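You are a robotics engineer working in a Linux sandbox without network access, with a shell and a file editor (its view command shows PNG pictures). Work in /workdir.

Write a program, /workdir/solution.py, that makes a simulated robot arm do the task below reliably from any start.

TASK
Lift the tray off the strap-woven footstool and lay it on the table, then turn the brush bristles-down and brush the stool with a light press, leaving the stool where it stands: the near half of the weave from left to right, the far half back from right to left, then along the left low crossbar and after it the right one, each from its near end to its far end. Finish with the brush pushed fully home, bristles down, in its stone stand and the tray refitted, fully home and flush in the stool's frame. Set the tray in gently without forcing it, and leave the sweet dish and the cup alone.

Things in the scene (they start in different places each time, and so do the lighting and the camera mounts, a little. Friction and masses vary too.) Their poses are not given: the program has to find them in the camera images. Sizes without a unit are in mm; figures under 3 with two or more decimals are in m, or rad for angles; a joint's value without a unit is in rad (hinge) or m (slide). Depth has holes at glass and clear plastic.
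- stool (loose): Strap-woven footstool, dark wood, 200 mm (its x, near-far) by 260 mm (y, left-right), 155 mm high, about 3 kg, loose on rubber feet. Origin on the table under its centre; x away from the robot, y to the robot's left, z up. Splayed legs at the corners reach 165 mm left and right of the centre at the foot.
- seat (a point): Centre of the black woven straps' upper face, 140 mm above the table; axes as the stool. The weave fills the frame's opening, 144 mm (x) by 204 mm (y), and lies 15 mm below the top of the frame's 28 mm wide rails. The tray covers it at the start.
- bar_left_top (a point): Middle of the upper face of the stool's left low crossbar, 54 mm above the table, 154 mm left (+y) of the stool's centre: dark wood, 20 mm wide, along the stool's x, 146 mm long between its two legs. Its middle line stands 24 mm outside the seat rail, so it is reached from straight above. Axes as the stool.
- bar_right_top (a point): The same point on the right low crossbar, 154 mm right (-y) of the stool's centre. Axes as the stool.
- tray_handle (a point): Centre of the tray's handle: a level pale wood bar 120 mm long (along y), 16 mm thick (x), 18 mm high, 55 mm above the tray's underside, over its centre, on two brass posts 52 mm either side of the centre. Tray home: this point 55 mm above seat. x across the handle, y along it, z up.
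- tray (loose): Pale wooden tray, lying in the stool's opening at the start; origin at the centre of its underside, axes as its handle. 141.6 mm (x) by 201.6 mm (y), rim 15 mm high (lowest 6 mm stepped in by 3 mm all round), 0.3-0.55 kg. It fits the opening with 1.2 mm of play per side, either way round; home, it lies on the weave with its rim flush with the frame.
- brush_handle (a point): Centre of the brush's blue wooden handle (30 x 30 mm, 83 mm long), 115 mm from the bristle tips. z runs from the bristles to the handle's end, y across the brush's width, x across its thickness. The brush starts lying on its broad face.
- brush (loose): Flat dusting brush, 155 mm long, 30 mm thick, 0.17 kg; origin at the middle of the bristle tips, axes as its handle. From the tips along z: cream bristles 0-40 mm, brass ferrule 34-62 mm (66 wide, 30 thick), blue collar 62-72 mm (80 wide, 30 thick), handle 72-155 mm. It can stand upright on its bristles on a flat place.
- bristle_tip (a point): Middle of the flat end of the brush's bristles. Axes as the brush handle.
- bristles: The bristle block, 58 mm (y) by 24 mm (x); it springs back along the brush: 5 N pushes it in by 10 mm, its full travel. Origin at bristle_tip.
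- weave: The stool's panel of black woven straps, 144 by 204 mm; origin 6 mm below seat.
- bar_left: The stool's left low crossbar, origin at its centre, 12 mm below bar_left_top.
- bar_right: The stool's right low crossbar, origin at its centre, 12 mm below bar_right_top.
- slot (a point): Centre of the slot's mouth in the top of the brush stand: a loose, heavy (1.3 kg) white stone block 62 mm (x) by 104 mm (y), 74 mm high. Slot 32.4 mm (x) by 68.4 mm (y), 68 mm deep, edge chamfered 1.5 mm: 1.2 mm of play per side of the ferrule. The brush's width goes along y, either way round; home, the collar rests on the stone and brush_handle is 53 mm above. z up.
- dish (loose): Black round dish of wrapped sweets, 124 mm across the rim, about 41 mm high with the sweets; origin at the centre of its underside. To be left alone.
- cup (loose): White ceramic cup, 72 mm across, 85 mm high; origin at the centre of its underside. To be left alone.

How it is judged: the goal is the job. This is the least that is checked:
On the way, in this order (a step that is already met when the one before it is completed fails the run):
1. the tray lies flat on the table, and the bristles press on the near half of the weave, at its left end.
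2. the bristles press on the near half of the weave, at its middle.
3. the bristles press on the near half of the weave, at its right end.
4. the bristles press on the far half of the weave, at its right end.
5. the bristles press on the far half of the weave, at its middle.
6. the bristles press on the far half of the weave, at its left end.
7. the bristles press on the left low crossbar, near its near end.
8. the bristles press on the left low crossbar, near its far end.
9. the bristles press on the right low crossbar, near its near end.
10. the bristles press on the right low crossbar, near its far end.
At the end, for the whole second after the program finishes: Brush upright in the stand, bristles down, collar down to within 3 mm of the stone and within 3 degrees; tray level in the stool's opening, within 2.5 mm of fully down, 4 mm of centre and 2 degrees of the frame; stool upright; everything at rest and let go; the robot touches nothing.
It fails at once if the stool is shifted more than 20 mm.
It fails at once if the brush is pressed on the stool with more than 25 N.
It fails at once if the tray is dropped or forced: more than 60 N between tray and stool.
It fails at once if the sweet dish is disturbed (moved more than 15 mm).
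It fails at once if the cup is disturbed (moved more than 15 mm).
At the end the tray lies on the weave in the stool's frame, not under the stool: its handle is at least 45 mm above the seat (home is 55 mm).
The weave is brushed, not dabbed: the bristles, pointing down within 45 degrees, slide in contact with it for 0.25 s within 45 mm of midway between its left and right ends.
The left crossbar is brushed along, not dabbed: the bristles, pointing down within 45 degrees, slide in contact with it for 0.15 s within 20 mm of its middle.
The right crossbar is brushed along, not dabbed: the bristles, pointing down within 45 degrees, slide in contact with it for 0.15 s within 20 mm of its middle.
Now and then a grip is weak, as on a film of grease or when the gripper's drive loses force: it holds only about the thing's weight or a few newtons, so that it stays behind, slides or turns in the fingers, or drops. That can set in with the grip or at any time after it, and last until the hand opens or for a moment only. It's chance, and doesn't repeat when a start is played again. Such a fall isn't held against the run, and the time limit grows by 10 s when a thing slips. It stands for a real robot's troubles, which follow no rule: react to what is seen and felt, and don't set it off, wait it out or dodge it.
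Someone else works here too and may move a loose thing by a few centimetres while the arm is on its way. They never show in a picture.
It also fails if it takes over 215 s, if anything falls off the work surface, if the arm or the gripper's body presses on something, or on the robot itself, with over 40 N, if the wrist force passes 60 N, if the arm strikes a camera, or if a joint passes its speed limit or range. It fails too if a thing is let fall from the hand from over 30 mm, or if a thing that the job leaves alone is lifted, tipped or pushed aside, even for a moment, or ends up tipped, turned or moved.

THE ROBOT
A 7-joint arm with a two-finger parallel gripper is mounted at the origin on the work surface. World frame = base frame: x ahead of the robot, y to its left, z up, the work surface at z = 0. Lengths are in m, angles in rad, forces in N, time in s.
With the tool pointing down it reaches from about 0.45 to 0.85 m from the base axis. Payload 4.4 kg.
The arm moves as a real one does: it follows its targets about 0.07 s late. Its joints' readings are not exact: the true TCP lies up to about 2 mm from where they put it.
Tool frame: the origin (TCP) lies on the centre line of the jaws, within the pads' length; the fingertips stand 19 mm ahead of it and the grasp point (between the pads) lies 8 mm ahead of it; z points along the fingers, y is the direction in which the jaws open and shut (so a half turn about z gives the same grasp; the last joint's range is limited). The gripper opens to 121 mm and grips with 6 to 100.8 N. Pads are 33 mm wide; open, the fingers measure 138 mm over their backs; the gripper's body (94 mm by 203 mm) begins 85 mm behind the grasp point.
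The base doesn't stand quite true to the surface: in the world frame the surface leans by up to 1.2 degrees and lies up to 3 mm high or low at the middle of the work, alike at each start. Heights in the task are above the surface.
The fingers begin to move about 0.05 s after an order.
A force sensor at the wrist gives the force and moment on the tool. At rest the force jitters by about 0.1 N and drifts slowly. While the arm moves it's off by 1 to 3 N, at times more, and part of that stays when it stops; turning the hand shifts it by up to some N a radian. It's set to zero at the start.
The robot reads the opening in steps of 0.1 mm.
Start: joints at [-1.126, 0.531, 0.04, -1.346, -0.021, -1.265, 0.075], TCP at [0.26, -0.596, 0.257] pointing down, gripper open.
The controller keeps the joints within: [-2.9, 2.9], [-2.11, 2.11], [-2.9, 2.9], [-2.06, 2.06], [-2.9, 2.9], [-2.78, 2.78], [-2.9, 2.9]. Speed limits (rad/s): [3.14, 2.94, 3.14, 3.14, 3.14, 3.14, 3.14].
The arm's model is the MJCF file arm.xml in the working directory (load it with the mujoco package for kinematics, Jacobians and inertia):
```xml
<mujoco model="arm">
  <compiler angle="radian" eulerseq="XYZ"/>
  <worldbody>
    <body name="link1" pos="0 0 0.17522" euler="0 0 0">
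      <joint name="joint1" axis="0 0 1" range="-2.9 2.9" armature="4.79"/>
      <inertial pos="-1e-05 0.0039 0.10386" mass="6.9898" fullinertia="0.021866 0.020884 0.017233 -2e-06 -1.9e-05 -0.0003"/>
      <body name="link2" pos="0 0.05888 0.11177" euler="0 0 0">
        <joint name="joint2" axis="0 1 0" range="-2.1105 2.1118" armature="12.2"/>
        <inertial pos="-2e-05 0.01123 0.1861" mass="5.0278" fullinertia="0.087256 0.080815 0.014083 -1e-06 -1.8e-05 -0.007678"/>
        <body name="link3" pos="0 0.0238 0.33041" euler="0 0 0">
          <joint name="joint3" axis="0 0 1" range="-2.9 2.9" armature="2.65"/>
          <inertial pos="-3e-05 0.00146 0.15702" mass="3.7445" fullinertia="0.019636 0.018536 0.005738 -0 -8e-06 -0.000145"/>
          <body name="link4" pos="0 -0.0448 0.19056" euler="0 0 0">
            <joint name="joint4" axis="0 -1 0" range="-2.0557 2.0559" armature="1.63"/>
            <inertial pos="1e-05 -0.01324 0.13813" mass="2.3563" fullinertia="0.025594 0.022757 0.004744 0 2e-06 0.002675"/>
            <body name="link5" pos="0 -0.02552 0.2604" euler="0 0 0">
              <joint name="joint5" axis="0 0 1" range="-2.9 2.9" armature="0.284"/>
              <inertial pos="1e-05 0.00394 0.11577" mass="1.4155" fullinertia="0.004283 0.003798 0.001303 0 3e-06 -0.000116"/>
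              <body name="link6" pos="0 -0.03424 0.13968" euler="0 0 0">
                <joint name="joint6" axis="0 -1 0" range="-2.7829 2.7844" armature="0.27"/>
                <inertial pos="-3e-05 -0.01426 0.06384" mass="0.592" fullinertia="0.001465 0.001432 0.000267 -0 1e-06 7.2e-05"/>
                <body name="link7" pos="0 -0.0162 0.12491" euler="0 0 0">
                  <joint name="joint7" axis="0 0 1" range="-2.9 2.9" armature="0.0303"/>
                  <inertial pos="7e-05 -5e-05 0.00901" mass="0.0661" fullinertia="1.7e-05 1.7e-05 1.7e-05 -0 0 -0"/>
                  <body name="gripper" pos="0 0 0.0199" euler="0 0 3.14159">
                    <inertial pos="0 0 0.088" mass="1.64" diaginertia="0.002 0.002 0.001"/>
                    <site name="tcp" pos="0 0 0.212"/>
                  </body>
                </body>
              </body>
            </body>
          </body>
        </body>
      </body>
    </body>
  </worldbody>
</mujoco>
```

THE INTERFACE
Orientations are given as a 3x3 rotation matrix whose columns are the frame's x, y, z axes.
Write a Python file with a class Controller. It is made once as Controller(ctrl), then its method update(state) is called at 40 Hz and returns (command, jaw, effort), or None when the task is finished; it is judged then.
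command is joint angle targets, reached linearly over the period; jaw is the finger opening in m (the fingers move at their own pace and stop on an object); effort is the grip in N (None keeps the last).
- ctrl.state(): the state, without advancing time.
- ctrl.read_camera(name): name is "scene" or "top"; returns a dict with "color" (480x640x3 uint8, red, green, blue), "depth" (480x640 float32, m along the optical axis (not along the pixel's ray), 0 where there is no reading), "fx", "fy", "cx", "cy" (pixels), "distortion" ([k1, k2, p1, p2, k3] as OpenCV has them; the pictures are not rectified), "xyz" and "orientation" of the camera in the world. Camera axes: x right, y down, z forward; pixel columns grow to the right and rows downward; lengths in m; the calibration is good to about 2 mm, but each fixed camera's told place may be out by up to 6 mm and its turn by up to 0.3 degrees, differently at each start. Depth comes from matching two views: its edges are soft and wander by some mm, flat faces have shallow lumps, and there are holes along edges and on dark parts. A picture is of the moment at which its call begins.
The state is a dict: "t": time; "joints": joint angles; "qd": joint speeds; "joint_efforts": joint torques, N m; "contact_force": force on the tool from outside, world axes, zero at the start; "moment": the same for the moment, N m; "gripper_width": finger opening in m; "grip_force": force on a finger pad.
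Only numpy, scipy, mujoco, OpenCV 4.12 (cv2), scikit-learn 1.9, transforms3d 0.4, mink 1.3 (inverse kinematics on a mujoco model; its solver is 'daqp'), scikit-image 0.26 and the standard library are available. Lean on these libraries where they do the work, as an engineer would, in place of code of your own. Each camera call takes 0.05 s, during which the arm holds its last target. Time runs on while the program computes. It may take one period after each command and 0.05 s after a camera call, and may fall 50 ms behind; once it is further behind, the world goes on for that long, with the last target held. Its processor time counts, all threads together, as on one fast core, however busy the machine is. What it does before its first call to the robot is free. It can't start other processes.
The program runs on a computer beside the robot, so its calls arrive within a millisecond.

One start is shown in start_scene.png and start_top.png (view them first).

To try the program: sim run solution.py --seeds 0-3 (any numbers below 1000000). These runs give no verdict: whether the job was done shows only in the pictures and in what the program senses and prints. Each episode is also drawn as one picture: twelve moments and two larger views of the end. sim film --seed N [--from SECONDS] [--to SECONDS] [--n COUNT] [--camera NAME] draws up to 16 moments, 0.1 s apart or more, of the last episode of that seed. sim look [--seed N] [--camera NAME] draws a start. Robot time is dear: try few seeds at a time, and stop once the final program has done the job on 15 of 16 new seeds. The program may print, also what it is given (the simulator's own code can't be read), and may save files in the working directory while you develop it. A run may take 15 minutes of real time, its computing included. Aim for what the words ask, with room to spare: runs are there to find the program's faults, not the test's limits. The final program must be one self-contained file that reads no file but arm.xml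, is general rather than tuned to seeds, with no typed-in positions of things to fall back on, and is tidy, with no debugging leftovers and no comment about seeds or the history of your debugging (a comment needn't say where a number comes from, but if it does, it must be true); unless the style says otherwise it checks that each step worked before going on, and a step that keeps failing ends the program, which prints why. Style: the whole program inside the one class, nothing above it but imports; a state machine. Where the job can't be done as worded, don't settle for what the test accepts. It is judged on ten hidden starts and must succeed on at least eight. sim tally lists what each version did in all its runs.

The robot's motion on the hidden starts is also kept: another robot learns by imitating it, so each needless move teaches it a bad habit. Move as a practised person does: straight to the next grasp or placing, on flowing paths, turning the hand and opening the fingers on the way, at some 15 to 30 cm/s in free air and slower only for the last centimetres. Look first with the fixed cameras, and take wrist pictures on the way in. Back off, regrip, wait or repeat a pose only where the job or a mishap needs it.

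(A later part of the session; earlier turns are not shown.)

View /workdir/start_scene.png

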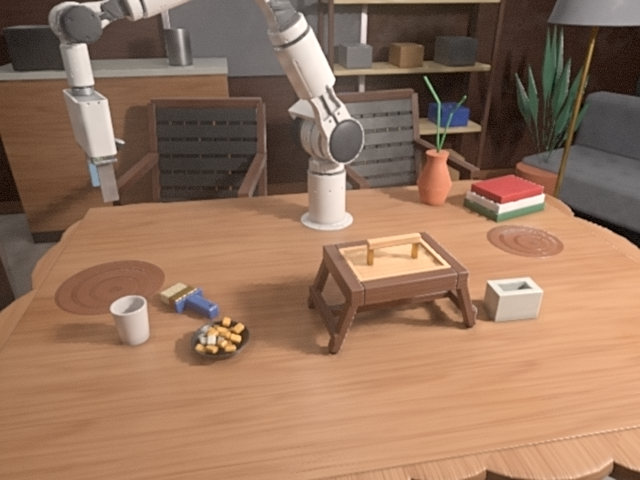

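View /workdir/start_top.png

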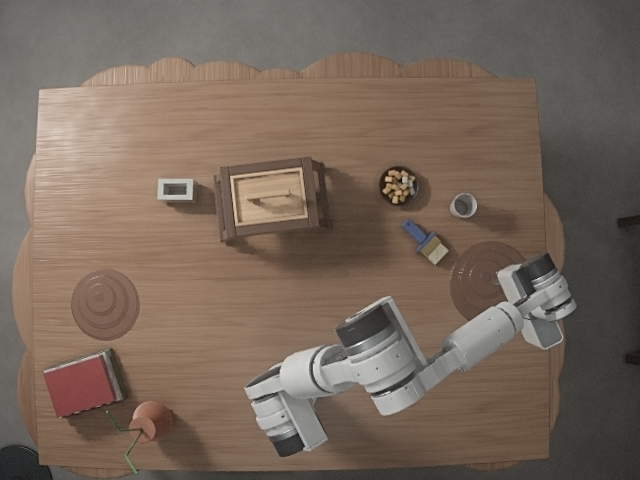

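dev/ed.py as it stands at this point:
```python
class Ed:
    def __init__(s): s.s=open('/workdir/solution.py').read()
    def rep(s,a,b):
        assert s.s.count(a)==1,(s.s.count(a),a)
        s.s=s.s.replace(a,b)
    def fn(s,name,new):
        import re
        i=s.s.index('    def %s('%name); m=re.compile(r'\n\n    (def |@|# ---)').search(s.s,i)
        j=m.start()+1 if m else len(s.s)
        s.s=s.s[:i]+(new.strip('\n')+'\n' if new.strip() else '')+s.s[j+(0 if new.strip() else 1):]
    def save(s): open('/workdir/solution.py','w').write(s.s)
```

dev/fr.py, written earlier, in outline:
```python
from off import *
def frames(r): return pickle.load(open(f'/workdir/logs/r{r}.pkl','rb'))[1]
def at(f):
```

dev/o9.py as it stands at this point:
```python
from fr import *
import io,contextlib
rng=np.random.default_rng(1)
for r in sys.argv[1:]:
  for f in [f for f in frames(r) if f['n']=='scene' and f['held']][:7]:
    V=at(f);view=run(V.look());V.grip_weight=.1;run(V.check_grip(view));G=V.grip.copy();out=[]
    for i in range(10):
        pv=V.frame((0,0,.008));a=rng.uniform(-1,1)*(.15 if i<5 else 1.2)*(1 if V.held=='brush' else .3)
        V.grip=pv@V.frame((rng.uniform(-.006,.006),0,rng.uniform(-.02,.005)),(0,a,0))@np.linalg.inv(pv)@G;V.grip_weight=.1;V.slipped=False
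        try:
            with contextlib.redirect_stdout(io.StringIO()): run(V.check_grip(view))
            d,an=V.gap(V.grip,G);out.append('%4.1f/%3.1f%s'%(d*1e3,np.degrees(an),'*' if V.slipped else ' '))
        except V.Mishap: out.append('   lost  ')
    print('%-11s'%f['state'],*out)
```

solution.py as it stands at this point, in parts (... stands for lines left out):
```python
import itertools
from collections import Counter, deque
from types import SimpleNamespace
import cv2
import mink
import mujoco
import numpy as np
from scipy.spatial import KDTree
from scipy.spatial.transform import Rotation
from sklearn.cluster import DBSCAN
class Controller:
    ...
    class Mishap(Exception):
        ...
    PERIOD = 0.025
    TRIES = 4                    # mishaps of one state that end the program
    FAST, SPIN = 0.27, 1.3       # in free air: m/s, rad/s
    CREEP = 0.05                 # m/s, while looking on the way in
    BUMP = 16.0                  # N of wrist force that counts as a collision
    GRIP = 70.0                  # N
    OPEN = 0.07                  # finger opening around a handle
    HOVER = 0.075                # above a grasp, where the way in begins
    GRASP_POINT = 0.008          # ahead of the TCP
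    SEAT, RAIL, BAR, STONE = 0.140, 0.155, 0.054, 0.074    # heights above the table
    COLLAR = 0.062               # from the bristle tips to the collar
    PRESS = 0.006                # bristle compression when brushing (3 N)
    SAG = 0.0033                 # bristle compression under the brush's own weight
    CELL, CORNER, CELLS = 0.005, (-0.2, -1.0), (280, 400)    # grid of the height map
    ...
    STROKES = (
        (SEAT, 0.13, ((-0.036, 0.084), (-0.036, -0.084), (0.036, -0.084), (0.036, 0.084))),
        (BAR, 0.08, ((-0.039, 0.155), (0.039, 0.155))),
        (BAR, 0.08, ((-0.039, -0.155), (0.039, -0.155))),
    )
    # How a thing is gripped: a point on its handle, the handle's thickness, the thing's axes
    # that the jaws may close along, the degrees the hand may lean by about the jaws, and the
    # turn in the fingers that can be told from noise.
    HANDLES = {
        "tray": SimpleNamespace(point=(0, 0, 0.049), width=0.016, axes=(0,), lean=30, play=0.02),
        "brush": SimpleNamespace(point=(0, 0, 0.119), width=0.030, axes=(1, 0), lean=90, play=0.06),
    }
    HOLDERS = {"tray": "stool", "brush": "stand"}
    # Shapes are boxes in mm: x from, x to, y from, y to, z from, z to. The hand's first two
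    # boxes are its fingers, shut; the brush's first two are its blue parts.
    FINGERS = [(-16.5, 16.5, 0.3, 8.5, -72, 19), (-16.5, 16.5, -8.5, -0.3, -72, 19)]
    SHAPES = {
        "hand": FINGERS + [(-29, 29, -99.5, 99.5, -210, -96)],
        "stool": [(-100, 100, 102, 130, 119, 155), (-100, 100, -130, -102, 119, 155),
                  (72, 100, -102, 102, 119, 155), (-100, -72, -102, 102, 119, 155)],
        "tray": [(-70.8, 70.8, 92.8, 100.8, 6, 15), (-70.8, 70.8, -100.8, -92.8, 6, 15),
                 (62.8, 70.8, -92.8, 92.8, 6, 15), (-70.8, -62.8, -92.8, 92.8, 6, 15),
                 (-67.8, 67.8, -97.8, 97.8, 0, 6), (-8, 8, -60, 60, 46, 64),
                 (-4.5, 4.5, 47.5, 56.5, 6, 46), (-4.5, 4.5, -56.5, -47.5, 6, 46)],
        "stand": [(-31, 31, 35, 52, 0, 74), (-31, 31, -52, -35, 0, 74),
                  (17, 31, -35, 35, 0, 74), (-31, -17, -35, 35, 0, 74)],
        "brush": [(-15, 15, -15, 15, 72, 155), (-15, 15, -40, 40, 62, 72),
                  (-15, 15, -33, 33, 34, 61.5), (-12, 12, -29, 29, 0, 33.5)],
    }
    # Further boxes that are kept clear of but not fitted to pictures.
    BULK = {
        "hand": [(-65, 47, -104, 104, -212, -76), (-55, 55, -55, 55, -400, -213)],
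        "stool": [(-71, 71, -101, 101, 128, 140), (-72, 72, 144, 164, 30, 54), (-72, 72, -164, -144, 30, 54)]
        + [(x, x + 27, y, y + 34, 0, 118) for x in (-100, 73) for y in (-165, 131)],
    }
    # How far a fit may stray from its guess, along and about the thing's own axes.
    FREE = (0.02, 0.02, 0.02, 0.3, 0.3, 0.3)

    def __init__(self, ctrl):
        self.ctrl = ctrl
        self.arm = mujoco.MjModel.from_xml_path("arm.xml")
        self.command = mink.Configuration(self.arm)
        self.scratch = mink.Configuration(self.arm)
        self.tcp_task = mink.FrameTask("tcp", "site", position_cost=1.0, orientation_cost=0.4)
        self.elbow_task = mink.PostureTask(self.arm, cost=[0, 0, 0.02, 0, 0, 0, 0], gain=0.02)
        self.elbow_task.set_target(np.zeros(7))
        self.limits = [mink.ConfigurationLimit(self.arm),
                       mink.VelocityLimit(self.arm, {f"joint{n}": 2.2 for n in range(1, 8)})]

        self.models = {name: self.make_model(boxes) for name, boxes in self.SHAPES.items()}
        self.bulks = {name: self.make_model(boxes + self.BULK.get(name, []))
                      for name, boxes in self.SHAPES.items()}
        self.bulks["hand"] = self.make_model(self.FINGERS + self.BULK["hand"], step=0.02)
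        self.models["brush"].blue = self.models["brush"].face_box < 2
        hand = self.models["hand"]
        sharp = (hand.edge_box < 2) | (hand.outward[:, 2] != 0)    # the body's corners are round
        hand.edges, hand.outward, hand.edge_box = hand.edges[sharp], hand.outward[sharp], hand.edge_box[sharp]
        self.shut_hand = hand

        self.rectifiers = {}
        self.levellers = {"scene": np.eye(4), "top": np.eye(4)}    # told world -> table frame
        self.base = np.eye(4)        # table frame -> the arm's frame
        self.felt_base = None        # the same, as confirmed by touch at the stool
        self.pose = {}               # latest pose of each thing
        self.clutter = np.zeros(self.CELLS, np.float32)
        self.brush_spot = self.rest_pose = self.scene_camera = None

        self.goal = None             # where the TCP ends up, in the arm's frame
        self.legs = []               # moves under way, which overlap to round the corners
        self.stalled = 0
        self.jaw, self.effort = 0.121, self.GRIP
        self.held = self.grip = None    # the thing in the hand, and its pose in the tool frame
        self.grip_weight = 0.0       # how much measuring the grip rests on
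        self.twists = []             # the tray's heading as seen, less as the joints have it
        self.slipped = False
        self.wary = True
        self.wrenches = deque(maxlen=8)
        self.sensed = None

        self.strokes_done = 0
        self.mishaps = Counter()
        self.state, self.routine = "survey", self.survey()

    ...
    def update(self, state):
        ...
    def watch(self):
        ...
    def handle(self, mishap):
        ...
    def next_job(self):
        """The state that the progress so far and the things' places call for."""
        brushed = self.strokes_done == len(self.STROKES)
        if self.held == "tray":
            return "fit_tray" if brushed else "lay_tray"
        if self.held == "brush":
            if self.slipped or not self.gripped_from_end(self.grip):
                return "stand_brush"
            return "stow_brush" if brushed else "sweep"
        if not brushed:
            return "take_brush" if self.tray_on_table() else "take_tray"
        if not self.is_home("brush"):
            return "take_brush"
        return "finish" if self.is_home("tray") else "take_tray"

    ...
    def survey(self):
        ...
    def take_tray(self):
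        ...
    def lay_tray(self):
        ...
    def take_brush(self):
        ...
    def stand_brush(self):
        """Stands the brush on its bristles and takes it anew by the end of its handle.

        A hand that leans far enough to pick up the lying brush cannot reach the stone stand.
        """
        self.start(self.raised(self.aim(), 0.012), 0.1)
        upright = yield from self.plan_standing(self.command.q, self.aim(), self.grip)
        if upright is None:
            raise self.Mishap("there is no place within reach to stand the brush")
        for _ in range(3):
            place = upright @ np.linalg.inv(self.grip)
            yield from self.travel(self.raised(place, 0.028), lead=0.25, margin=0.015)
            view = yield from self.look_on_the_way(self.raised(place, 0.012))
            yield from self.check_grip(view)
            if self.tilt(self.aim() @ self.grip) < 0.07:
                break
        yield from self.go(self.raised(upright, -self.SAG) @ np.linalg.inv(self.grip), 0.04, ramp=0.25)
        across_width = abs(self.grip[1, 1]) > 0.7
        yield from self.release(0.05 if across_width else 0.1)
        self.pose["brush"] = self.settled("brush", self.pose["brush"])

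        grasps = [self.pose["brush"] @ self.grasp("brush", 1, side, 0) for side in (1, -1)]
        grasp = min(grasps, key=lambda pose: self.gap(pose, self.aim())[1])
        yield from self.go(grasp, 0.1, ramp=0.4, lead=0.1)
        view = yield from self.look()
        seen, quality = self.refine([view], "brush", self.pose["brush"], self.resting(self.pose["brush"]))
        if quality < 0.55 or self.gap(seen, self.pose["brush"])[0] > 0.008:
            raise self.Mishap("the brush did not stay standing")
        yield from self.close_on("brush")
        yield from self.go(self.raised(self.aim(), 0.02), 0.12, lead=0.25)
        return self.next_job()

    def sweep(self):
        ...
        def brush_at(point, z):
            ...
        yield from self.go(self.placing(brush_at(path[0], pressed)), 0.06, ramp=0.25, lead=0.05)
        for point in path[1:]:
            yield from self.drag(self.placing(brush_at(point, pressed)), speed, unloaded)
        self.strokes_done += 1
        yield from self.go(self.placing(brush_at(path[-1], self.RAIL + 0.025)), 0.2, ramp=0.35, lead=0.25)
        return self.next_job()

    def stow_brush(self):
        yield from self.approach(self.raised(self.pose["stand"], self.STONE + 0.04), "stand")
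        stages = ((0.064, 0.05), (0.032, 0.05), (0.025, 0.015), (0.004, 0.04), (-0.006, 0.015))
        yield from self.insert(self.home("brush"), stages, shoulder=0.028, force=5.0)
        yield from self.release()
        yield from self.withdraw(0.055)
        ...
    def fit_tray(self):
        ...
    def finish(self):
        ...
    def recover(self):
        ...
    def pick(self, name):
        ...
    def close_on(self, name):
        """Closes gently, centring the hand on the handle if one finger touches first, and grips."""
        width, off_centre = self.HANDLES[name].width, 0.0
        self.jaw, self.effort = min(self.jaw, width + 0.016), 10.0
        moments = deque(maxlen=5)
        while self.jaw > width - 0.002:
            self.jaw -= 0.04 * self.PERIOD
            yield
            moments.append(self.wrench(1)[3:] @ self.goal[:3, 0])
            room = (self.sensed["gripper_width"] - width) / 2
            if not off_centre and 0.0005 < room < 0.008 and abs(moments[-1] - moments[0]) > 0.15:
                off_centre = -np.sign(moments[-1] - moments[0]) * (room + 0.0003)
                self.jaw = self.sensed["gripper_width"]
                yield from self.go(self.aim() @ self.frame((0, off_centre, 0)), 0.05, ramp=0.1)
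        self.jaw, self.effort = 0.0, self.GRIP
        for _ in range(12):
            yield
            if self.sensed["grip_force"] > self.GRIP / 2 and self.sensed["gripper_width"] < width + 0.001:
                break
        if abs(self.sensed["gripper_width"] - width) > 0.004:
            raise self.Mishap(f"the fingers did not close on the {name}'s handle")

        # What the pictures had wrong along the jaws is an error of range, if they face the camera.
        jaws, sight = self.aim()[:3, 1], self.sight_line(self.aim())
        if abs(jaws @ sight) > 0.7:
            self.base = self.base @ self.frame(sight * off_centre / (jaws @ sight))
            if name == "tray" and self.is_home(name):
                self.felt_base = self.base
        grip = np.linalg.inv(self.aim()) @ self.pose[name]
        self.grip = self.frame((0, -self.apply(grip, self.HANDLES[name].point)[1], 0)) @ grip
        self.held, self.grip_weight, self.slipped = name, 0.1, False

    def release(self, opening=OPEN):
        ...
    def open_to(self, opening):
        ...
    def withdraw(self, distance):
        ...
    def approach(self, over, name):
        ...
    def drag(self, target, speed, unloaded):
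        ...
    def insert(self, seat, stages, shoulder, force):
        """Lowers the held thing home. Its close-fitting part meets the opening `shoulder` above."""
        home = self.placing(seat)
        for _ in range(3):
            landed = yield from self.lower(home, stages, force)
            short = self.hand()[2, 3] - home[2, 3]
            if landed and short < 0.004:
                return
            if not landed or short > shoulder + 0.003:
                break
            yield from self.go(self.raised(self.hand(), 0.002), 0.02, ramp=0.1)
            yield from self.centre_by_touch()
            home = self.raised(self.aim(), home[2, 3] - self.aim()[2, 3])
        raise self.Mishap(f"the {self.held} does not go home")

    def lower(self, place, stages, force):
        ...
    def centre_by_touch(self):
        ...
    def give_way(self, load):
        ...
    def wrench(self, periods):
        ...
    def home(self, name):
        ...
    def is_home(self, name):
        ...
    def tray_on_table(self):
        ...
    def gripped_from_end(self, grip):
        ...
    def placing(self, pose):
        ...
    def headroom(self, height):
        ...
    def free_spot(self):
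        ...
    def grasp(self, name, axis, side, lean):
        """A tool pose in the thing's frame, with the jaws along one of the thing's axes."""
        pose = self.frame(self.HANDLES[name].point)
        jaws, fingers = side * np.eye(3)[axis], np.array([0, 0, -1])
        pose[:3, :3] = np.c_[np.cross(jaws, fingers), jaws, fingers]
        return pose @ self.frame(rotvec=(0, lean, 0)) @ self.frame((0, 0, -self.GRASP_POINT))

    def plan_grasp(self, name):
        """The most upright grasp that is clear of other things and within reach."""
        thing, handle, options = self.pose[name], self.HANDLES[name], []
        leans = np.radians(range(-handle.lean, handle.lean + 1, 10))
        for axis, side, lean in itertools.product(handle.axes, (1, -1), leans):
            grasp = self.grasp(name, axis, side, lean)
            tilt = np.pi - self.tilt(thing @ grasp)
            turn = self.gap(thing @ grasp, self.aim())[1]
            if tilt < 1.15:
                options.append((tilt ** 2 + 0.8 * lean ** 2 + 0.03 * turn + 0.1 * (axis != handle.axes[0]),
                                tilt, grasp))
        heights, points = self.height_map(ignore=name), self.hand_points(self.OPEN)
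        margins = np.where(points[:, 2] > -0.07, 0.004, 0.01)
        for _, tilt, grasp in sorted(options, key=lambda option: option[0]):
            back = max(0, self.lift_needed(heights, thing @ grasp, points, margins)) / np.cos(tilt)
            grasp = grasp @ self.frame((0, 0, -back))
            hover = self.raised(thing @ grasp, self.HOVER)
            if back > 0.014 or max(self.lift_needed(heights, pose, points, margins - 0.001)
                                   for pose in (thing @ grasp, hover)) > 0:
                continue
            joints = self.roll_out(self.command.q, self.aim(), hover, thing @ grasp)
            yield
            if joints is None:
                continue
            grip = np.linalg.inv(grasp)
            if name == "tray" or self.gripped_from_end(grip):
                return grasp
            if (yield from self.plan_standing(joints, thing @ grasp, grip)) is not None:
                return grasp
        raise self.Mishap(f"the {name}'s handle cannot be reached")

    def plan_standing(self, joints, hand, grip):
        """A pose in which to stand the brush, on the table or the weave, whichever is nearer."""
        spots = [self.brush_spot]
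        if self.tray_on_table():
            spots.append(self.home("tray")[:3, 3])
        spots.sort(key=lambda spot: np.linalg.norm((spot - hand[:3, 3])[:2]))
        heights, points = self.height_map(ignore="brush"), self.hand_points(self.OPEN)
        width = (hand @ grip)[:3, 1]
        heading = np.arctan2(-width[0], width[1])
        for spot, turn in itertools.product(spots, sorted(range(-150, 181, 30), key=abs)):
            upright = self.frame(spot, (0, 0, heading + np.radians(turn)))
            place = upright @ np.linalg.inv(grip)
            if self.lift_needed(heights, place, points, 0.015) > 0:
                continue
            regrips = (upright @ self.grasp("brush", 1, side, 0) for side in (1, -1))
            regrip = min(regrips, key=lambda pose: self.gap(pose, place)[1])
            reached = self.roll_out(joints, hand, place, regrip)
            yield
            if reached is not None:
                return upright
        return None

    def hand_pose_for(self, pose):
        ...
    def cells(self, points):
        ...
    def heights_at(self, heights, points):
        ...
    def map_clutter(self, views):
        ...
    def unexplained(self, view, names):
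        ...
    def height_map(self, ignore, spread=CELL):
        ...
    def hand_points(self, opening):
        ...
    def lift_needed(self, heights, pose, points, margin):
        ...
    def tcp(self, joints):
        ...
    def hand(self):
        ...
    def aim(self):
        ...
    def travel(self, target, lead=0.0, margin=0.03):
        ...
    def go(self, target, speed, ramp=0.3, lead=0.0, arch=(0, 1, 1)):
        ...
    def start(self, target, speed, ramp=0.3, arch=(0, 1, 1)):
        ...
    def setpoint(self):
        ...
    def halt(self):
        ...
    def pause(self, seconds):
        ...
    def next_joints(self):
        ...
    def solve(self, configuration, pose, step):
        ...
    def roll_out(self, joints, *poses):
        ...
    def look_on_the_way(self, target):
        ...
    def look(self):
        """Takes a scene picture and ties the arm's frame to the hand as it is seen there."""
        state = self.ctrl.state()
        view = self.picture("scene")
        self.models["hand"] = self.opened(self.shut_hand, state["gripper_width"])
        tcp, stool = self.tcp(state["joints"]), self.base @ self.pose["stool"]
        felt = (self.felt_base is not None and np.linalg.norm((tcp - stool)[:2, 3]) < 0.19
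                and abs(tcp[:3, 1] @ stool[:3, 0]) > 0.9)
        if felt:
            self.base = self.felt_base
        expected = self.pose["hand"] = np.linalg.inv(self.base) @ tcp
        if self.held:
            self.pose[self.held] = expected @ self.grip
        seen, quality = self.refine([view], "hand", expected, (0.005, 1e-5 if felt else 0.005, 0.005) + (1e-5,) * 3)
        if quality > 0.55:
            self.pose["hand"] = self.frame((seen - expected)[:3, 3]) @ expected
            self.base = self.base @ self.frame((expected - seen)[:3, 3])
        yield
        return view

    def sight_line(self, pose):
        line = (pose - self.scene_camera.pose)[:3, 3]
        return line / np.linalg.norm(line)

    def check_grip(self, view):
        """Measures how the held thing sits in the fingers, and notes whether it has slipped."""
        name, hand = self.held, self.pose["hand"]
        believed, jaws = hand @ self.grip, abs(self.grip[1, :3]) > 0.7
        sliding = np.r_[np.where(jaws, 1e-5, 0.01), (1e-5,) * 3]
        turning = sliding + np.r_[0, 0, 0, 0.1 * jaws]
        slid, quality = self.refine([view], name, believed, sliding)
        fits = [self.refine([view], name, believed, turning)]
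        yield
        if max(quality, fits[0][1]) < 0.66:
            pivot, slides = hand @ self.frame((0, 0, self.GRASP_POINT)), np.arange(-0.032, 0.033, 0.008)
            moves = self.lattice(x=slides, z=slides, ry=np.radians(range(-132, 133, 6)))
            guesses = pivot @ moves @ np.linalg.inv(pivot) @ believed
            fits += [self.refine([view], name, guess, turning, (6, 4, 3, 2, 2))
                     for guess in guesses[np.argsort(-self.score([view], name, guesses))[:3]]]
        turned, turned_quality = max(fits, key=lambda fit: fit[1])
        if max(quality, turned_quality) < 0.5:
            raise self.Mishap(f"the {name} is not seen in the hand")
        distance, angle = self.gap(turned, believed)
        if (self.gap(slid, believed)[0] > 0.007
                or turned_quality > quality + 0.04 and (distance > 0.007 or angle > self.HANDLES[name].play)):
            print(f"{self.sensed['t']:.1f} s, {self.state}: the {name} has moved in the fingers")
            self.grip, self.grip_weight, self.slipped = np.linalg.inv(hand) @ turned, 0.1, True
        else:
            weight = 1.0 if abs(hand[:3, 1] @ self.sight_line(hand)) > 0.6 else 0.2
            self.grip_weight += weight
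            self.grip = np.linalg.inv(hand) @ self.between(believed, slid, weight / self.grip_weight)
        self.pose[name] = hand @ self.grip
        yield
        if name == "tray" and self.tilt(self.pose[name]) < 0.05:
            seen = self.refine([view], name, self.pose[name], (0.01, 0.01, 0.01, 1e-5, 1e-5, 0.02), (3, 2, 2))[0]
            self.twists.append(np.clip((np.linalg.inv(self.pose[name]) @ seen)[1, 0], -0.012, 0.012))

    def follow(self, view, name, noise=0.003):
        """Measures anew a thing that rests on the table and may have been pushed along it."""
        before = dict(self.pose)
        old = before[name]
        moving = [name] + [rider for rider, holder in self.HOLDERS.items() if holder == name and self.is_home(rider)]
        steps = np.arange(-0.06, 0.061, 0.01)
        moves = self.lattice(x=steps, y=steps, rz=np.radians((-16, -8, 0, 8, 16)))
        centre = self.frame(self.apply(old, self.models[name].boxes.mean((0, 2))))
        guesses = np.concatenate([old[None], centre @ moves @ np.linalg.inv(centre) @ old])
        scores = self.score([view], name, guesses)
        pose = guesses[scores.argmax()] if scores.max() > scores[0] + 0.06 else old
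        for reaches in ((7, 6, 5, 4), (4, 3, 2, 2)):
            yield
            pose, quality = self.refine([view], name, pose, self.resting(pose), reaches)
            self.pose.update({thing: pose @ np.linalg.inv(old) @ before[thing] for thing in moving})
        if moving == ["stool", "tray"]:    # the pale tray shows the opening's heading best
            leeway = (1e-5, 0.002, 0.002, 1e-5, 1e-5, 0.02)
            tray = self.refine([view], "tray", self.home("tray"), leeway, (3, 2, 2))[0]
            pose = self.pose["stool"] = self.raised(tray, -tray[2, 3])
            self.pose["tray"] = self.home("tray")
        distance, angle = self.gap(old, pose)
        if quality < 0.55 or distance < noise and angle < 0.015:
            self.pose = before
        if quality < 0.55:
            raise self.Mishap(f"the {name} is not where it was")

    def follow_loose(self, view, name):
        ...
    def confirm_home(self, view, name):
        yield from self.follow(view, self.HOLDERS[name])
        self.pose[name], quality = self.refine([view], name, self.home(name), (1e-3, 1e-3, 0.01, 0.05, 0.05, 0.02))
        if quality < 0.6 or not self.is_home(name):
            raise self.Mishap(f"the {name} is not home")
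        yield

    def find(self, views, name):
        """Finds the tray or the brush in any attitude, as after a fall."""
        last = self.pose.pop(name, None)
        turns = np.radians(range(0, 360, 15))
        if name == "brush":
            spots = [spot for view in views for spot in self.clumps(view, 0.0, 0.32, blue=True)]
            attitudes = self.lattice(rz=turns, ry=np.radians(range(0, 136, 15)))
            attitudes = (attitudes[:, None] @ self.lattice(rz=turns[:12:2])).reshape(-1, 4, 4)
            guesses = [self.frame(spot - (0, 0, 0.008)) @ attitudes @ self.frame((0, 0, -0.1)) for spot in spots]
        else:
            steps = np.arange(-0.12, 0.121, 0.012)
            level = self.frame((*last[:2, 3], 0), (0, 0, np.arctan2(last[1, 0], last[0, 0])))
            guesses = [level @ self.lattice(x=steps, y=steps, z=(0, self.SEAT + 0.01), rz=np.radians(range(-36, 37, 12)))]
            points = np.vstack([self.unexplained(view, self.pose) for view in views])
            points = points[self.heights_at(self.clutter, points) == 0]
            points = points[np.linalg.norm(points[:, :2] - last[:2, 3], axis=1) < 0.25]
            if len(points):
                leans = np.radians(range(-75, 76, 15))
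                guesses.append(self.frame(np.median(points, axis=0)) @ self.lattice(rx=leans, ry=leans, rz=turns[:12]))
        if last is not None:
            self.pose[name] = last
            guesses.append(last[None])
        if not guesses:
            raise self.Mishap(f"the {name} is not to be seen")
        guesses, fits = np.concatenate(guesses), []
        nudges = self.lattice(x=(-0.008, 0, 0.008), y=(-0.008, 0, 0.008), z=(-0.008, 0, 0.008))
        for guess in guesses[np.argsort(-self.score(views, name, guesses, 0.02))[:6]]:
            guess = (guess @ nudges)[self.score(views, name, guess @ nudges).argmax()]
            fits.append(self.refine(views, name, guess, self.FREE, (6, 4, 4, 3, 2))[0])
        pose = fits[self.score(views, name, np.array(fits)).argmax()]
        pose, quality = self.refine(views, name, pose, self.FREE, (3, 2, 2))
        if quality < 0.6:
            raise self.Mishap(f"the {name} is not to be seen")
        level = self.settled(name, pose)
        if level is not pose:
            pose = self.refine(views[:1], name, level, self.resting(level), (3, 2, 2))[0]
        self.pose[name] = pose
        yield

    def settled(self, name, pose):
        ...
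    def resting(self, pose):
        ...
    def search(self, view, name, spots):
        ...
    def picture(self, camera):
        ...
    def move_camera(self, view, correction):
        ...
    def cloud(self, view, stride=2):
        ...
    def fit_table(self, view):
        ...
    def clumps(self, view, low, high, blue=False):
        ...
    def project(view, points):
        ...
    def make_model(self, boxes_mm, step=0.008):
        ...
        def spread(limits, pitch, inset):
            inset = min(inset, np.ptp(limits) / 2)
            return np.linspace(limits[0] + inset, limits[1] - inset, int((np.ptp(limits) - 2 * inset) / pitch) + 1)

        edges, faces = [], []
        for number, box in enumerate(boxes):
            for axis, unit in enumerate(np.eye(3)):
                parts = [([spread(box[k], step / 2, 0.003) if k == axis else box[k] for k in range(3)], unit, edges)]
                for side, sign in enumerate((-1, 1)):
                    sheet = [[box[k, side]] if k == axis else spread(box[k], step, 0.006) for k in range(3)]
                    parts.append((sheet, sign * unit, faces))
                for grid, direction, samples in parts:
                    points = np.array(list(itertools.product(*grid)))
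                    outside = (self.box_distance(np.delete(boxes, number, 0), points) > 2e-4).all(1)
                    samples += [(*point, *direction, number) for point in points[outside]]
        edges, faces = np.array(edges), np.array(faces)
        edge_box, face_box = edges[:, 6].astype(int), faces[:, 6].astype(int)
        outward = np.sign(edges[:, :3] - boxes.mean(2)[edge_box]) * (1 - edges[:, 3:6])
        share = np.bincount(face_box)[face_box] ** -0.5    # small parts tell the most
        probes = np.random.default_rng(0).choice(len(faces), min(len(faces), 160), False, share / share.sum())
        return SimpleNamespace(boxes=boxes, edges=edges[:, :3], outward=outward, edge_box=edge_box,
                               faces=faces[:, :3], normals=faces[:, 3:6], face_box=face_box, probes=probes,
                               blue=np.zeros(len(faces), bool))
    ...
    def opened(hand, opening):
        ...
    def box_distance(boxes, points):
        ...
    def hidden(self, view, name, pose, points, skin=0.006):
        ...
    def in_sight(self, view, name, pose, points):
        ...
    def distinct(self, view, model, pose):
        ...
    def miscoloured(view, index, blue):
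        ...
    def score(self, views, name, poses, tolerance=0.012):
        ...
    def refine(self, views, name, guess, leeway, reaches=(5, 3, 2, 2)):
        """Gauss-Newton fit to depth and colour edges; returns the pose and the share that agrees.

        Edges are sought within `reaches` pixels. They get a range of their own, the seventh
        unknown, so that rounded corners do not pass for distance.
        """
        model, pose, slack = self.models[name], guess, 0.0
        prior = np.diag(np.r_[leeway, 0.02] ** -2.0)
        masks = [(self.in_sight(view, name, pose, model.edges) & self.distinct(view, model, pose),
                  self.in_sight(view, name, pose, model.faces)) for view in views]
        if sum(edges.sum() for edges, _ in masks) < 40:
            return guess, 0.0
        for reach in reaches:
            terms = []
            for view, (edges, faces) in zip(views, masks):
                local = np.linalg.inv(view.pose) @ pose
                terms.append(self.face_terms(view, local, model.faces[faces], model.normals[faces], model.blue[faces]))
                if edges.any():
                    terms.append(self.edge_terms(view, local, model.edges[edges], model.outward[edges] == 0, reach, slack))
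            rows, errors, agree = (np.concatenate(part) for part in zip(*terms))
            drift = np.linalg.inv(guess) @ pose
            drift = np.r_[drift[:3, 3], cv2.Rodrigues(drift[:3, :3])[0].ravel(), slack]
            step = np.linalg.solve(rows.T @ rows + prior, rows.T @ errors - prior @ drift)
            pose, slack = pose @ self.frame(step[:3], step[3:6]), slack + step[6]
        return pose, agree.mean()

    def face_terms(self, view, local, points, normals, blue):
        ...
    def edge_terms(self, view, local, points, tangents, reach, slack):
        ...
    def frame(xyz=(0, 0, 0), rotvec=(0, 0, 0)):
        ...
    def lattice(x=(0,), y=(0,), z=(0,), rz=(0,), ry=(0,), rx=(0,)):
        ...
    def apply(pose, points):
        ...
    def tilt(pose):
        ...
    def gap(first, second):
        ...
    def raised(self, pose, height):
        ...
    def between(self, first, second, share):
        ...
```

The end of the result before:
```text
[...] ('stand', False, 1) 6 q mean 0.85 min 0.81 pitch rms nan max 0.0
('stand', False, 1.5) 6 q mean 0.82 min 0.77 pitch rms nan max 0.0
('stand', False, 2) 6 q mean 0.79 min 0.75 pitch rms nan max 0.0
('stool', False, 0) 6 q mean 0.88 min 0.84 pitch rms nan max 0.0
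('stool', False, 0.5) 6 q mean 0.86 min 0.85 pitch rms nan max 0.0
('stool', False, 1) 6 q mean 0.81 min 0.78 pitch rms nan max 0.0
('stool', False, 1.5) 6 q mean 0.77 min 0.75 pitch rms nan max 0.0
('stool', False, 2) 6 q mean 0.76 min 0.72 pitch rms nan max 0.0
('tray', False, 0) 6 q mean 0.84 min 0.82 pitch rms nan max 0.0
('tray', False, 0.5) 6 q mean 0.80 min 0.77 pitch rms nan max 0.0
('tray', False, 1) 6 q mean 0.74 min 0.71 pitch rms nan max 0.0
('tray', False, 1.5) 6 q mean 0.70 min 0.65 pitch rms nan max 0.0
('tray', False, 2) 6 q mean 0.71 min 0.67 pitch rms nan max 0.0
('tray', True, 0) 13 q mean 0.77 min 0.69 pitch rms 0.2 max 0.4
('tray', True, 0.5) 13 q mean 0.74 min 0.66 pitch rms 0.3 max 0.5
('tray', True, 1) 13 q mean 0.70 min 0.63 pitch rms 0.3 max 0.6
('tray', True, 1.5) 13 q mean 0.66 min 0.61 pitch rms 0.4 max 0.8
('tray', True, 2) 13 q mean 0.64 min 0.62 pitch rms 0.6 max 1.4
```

```bash
cd /workdir/dev; python - <<'E'
from ed import Ed
e=Ed()
e.rep('''        self.models["brush"].blue = self.models["brush"].face_box < 2
        hand = self.models["hand"]
        sharp = (hand.edge_box < 2) | (hand.outward[:, 2] != 0)    # the body's corners are round
        hand.edges, hand.outward, hand.edge_box = hand.edges[sharp], hand.outward[sharp], hand.edge_box[sharp]
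        self.shut_hand = hand
''','''        brush, hand = self.models["brush"], self.models["hand"]
        brush.blue, brush.bevel = brush.face_box < 2, 0.0012
        # The hand's body has round corners and open ends, and its fingers have no upper end.
        hand.true_edges = np.where(hand.edge_box < 2, hand.outward[:, 2] >= 0, hand.outward[:, 2] != 0)
        hand.true_faces = hand.normals[:, 2] == 0
        self.shut_hand = hand
''')
e.rep("blue=np.zeros(len(faces), bool))","blue=np.zeros(len(faces), bool), bevel=0.0, true_edges=True, true_faces=True)")
e.rep('''& self.distinct(view, model, pose),
                  self.in_sight(view, name, pose, model.faces)) for''','''& self.distinct(view, model, pose) & model.true_edges,
                  self.in_sight(view, name, pose, model.faces) & model.true_faces) for''')
e.rep('''                    terms.append(self.edge_terms(view, local, model.edges[edges], model.outward[edges] == 0, reach, slack))''','''                    points = (model.edges - model.bevel * model.outward)[edges]
                    terms.append(self.edge_terms(view, local, points, model.outward[edges] == 0, reach, slack))''')
e.save()
E
cat > o12.py <<'E'
from fr import *
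ims=[]
for r in sys.argv[1:]:
  F=[f for f in frames(r) if f['n']=='scene'][1:];o=[]
  for f in F:
    V=at(f);V.base=F[0]['base'].copy();run(V.look());view=run(V.look());o.append(np.r_[(F[0]['base']-V.base)[:3,3]*1e3])
    if V.held!='brush':
        T,q=V.refine([view],'brush',V.pose['brush'],V.resting(V.pose['brush']))
        if q<.66: im=overlay(V,view,'brush',T,5,14);cv2.putText(im,'%s %.0f q%.2f'%(r,f['st']['t'],q),(5,20),0,.6,(255,255,255),2);ims.append(im)
  o=np.array(o);o-=np.median(o,0)
  print(r,' '.join('%s%s'%(f['state'][:7],x) for f,x in zip(F[:9],o)))
sheet(ims[:15],5,'dev/a.png')
E
python o12.py 0 1 2 3 4 5
```

View /workdir/dev/a.png

```text
0 take_tr[ 0.2 -0.4  0.7] recover[-0.4 -0.   0.1] take_tr[-0.2 -0.3  0.3] lay_tra[0.7 0.4 0.4] take_br[-0.9  0.  -2.2] stand_b[ 2.4  1.7 -3.8] stand_b[-1.7  0.3 -1.7] sweep[ 0.9  0.2 -0.1] sweep[0.9 0.5 0.3]
1 take_tr[-0.1 -0.1 -0.2] lay_tra[0.9 0.4 0.7] take_br[-0.6 -3.2  1.4] stand_b[ 1.9  0.6 -5.8] stand_b[-0.6 -1.  -2.3] sweep[0.1 0.3 0.4] sweep[ 0.9 -0.  -0.1] sweep[-0.8 -0.9  0.8] stow_br[-0.2  0.3 -1.1]
2 take_tr[-0.4  0.   0.7] lay_tra[-0.1  0.9 -0.6] take_br[ 0.   0.1 -0.6] take_br[1.2 0.3 1.8] stand_b[ 2.1  2.3 -2.7] stand_b[-0.1  0.9 -1.4] sweep[ 1.  -0.2  0. ] sweep[ 0.9 -0.4  0.7] sweep[-0.1 -0.  -1.2]
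3 take_tr[-1.1  0.1  0.2] lay_tra[-0.  -0.   1.6] take_br[-0.2  1.1  1. ] take_br[0.9 0.6 2.8] stand_b[ 4.5  4.6 -2.8] stand_b[1.5 0.6 0.2] sweep[ 0.3  0.4 -0.3] sweep[ 0.2 -0.3 -0.8] recover[ 0.4 -0.6 -1.1]
4 take_tr[ 0.4 -0.3  1. ] lay_tra[-0.2  0.8  0.9] take_br[-0.1  1.1  1.1] stand_b[ 3.6  3.3 -3.6] stand_b[-0.3  1.  -0.1] sweep[-0.2 -0.3 -0.3] sweep[ 0.4 -0.5 -0.2] sweep[-0.  -0.9  0.2] recover[ 0.2 -0.2  0.2]
5 take_tr[-0.1  0.1  0.7] lay_tra[-0.  0.  1.] take_br[3.6 0.9 3.1] stand_b[ 4.1  2.2 -3.9] stand_b[ 0.3 -0.1 -1.3] sweep[-0.7 -0.6 -0.7] sweep[-0.8 -0.  -0.8] sweep[-0.9 -0.4 -0.1] stow_br[ 0.3 -0.6 -1.1]
```

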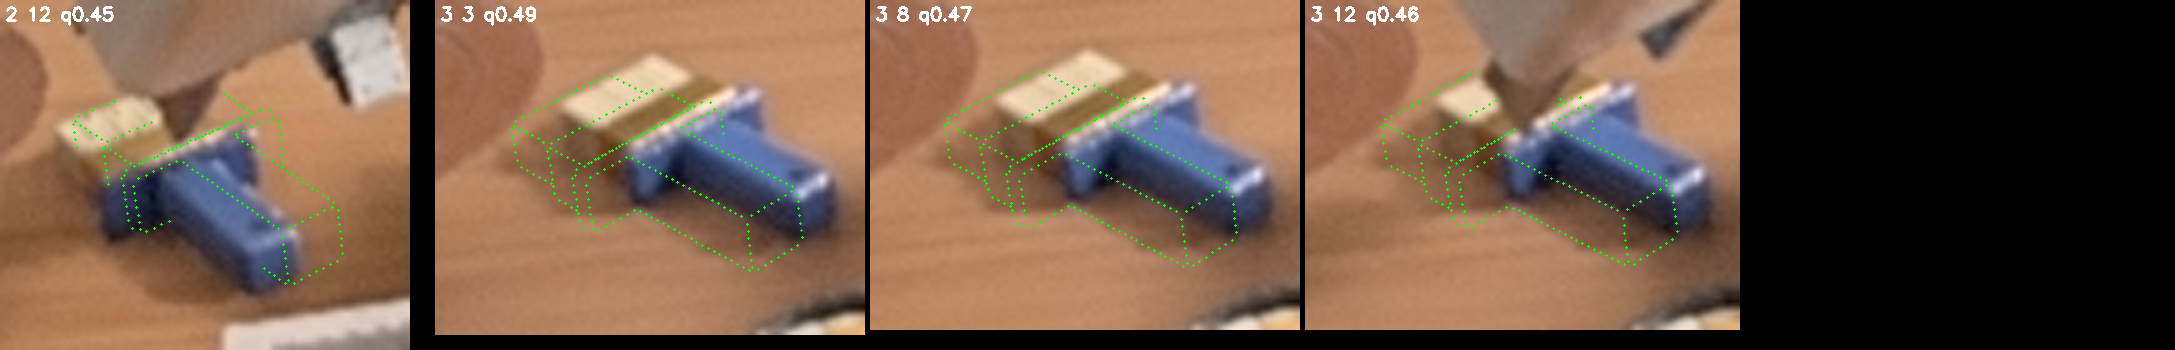

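```bash
cd /workdir/dev; python - <<'E'
from ed import Ed
e=Ed()
e.fn('check_grip','''
    def check_grip(self, view):
        """Measures how the held thing sits in the fingers, and notes whether it has slipped."""
        name, hand, play = self.held, self.pose["hand"], self.HANDLES[self.held].play
        believed, jaws = hand @ self.grip, abs(self.grip[1, :3]) > 0.7
        sliding = np.r_[np.where(jaws, 1e-5, 0.01), (1e-5,) * 3]
        turning = sliding + np.r_[0, 0, 0, 0.1 * jaws]
        seen, quality = self.refine([view], name, believed, sliding)
        fits = [self.refine([view], name, believed, turning)]
        yield
        if max(quality, fits[0][1]) < self.SEEN + 0.08:
            pivot, slides = hand @ self.frame((0, 0, self.GRASP_POINT)), np.arange(-0.032, 0.033, 0.008)
            moves = self.lattice(x=slides, z=slides, ry=np.radians(range(-132, 133, 6)))
            guesses = pivot @ moves @ np.linalg.inv(pivot) @ believed
            fits += [self.refine([view], name, guess, turning, (6, 4, 3, 2, 2))
                     for guess in guesses[np.argsort(-self.score([view], name, guesses))[:4]]]
        turned, turned_quality = max(fits, key=lambda fit: fit[1])
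        if turned_quality > quality + (0.05 if self.gap(turned, believed)[1] > play else 0.15):
            seen, quality = turned, turned_quality
        if quality < self.SEEN:
            raise self.Mishap(f"the {name} is not seen in the hand")
        distance, angle = self.gap(seen, believed)
        if distance > 0.009 or angle > play:
            print(f"{self.sensed['t']:.1f} s, {self.state}: the {name} has moved in the fingers")
            self.grip_weight, self.slipped = 0.0, True
        weight = 1.0 if abs(hand[:3, 1] @ self.sight_line(hand)) > 0.6 else 0.2
        self.grip_weight += weight
        self.pose[name] = self.between(believed, seen, weight / self.grip_weight)
        self.grip = np.linalg.inv(hand) @ self.pose[name]
        yield
        if name == "tray" and self.tilt(self.pose[name]) < 0.05:
            seen = self.refine([view], name, self.pose[name], (0.01, 0.01, 0.01, 1e-5, 1e-5, 0.02), (3, 2, 2))[0]
            self.twists.append(np.clip((np.linalg.inv(self.pose[name]) @ seen)[1, 0], -0.012, 0.012))
''')
e.rep("lean=90, play=0.06","lean=90, play=0.11")
e.rep("self.held, self.grip_weight, self.slipped = name, 0.1, False","self.held, self.grip_weight, self.slipped = name, 0.0, False")
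e.rep('''    FREE = (0.02, 0.02, 0.02, 0.3, 0.3, 0.3)
''','''    FREE = (0.02, 0.02, 0.02, 0.3, 0.3, 0.3)
    SEEN = 0.56                  # share of a model that must agree with the picture
''')
e.s=e.s.replace("quality < 0.55","quality < self.SEEN").replace("quality < 0.6:","quality < self.SEEN:").replace("quality < 0.6 or","quality < self.SEEN or")
e.rep("        if quality > 0.55:\n","        if quality > self.SEEN and self.tilt(expected) > 2.4:    # seen from below it fits badly\n")
e.rep('''            raise self.Mishap("the brush did not stay standing")
''','''            raise self.Mishap("the brush did not stay standing")
        self.pose["brush"][:2, 3] = seen[:2, 3]
        self.start(self.pose["brush"] @ grasp, 0.04, ramp=0.15)
''')
e.rep('''        grasps = [self.pose["brush"] @ self.grasp("brush", 1, side, 0) for side in (1, -1)]
        grasp = min(grasps, key=lambda pose: self.gap(pose, self.aim())[1])
        yield from self.go(grasp, 0.1, ramp=0.4, lead=0.1)
''','''        grasp = self.end_grasp(self.pose["brush"], self.aim())
        yield from self.go(self.pose["brush"] @ grasp, 0.1, ramp=0.4, lead=0.1)
''')
e.rep('''            regrips = (upright @ self.grasp("brush", 1, side, 0) for side in (1, -1))
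            regrip = min(regrips, key=lambda pose: self.gap(pose, place)[1])
            reached = self.roll_out(joints, hand, place, regrip)
''','''            reached = self.roll_out(joints, hand, place, upright @ self.end_grasp(upright, place))
''')
e.rep('''    def plan_grasp(''','''    def end_grasp(self, brush, hand):
        """The grasp of the brush from its handle's end that the hand turns least for."""
        return min((self.grasp("brush", 1, side, 0) for side in (1, -1)),
                   key=lambda grasp: self.gap(brush @ grasp, hand)[1])

    def plan_grasp(''')
e.rep('''        if last is not None:
            self.pose[name] = last
            guesses.append(last[None])
''','''        if last is not None:
            self.pose[name] = last
            guesses.append(np.array([last, self.home(name)]))
''')
e.rep('''        raise self.Mishap(f"the {self.held} does not go home")''','''        self.slipped = True    # it may sit askew in the fingers
        raise self.Mishap(f"the {self.held} does not go home")''')
e.save()
E
cat > o13.py <<'E'
from fr import *
for r in sys.argv[1:]:
  F=[f for f in frames(r) if f['n']=='scene' and f['held']];o=[];G=None;last=None
  for f in F[:6]:
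    V=at(f)
    if f['state'] in('sweep','stow_brush') and G is not None: V.grip,V.grip_weight=G
    view=run(V.look())
    try: run(V.check_grip(view))
    except V.Mishap as m: print(m)
    if f['state'] in('sweep','stow_brush'): G=V.grip,V.grip_weight
    o.append('%s %s %.0f'%(f['state'][:5],V.grip[[0,2],3]*1e3,np.degrees(V.tilt(V.grip))))
  print(r,*o)
E
python o13.py 0 1 2 3 4 5; python o9.py 3 4 5
```

```text
0 lay_t [ 0.  57.1] 180 stand [109.2  77.7] 120 sweep [  1.6 129.6] 180 sweep [  1.6 129.7] 180 sweep [  2.  129.7] 180 stow_ [  1.9 129.7] 180
1 lay_t [-0.4 58.4] 180 stand [-98.5  98.2] 130 sweep [  1.1 131.7] 180 sweep [  1.5 131.5] 180 sweep [  1.3 132. ] 180 stow_ [  1.4 131.9] 180
2 lay_t [ 0.2 57.1] 180 stand [109.   77.8] 120 sweep [  1.3 129.6] 180 sweep [  0.8 130. ] 180 sweep [  0.5 129.8] 180 stow_ [  0.4 129.9] 180
27.5 s, survey: the brush has moved in the fingers
3 lay_t [-1.  59.6] 180 stand [-105.    75.5] 120 sweep [  0.5 130.7] 180 sweep [  9.5 130.2] 175 recov [ 10.  129.6] 175 stand [  6.9 130.1] 179
4 lay_t [ 0.2 58.4] 180 stand [-89.4  97.8] 130 sweep [  4.8 131.5] 180 sweep [  5.1 131.4] 180 sweep [  5.  131.4] 180 recov [  8.5 131.1] 175
5 lay_t [-0.8 58.7] 180 stand [-94.4  92. ] 130 sweep [  4.8 131.5] 180 sweep [  5.2 131.3] 180 sweep [  5.1 131.5] 180 stow_ [  5.1 131.5] 180
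lay_tray     0.1/0.1*  0.3/0.3*  0.3/0.3*  3.8/2.4   0.4/0.2*  0.2/0.1*  0.1/0.1*  0.4/0.0*  0.3/0.3*  0.4/0.1*
stand_brush  2.6/0.3   8.5/4.8   1.6/0.1*  2.0/0.9*  2.2/1.6   1.2/1.3   1.6/0.7*  1.3/0.2*  1.7/1.1*  1.6/0.2*
sweep        1.0/1.2*  2.5/3.5*  5.0/4.9   2.6/3.6*  2.5/3.4*  1.0/1.1*  2.5/3.5*  0.9/1.0*  2.4/3.4*  2.5/3.6*
sweep        0.2/1.3*  0.3/0.9*  1.7/4.2*  0.7/0.3* 12.1/6.3   0.7/0.2*  0.4/0.7*  0.1/1.4*  1.5/4.1*  4.1/4.4*
recover      3.1/1.5   3.3/4.9*  0.3/0.3*  7.0/3.2   0.3/0.6*  3.3/4.9*  3.4/5.0*  0.6/1.0*    lost    0.4/0.4*
stand_brush  3.7/3.1*  6.1/6.0   4.9/4.9*  6.5/5.9   5.5/4.8   4.1/3.6*  5.0/4.8*  4.7/4.5*  4.8/4.8*  4.6/4.6*
stand_brush  1.5/3.5*  3.5/5.0* 13.3/8.6   4.7/1.8  17.5/2.4   1.0/0.6*  2.2/4.0*  2.3/1.3*  2.0/0.0*  4.7/6.0*
lay_tray     4.0/2.2   2.5/1.4   0.6/0.5*  0.7/0.4   0.1/0.4*  0.1/0.6*  0.2/0.6*  0.7/1.5   0.1/0.5*  0.1/0.3*
stand_brush  4.5/2.8*  4.0/2.5*  3.7/2.8*  3.5/1.9*  4.3/2.9*  5.6/4.4*  3.8/2.3*  3.8/2.3*  3.9/2.4*  4.7/3.3*
sweep        2.7/3.6*  0.2/0.1*  2.7/3.6*  0.2/0.6* 21.6/2.3   0.2/0.2*  0.3/0.2*  0.2/0.6*  0.2/0.6*  2.6/3.6*
sweep        6.1/0.5   0.6/0.0   0.5/0.4*  1.7/2.8*  8.0/2.1  236.4/178.7*  0.4/0.2*  0.3/0.1*  0.3/0.1*  1.7/2.7*
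sweep        6.3/3.9   2.0/1.8*  4.3/4.2   6.4/5.7   7.5/1.6*  4.4/3.1   2.3/2.0* 223.9/177.2*  2.8/2.6*  2.1/1.9*
recover      8.2/5.7  12.2/5.4   9.8/5.8   3.7/2.3   8.2/5.1   3.3/3.2*  3.8/4.7*  3.3/3.3*  2.7/2.6*  2.8/2.8*
stand_brush  8.1/0.4   0.3/0.4*  2.0/1.3*  0.5/0.1   2.8/2.5   0.4/0.4*  5.3/4.7*  0.6/0.5*  0.4/0.4*  5.0/4.2*
lay_tray     0.2/0.0*  0.5/0.3   1.9/1.2   0.3/0.0*  0.7/0.1   0.3/0.0*  0.1/0.0*  0.1/0.0*  0.2/0.0*  0.3/0.1*
stand_brush  1.9/0.1*  3.9/4.4   0.3/0.9*  0.9/0.5*  0.2/1.2*  0.5/0.8*  1.7/0.1*  1.7/0.0*  1.4/0.2*  0.9/0.5*
sweep        0.6/0.2*  1.9/2.1*  2.5/2.6*  0.7/0.6   0.3/0.3*  0.5/0.2*  2.1/2.1*  1.1/1.2*  0.5/0.2*  1.9/1.9*
sweep        3.2/2.2   4.9/3.1   0.9/0.8*  0.5/0.3   0.7/0.3*  0.7/0.5*  0.9/0.7*  0.6/0.2*  0.7/0.3*  1.1/1.0*
sweep        1.4/0.9*  1.2/0.8* 14.4/1.1*  1.1/0.7* 13.1/0.9*  1.3/0.8*  1.2/0.9*  1.3/0.9*  4.1/2.4  14.5/1.2*
stow_brush   0.6/1.1*  1.3/0.1*  6.7/3.9   3.0/2.6* 13.3/6.3   2.0/1.8*  2.9/2.3*  2.7/2.3*  3.1/2.4*  2.0/1.6*
fit_tray     0.7/0.0*  0.1/0.4*  0.9/0.8   1.3/0.7   2.1/1.9   0.2/0.2*  0.1/0.6*  0.4/0.4*  0.2/0.2*  0.1/0.1*
```

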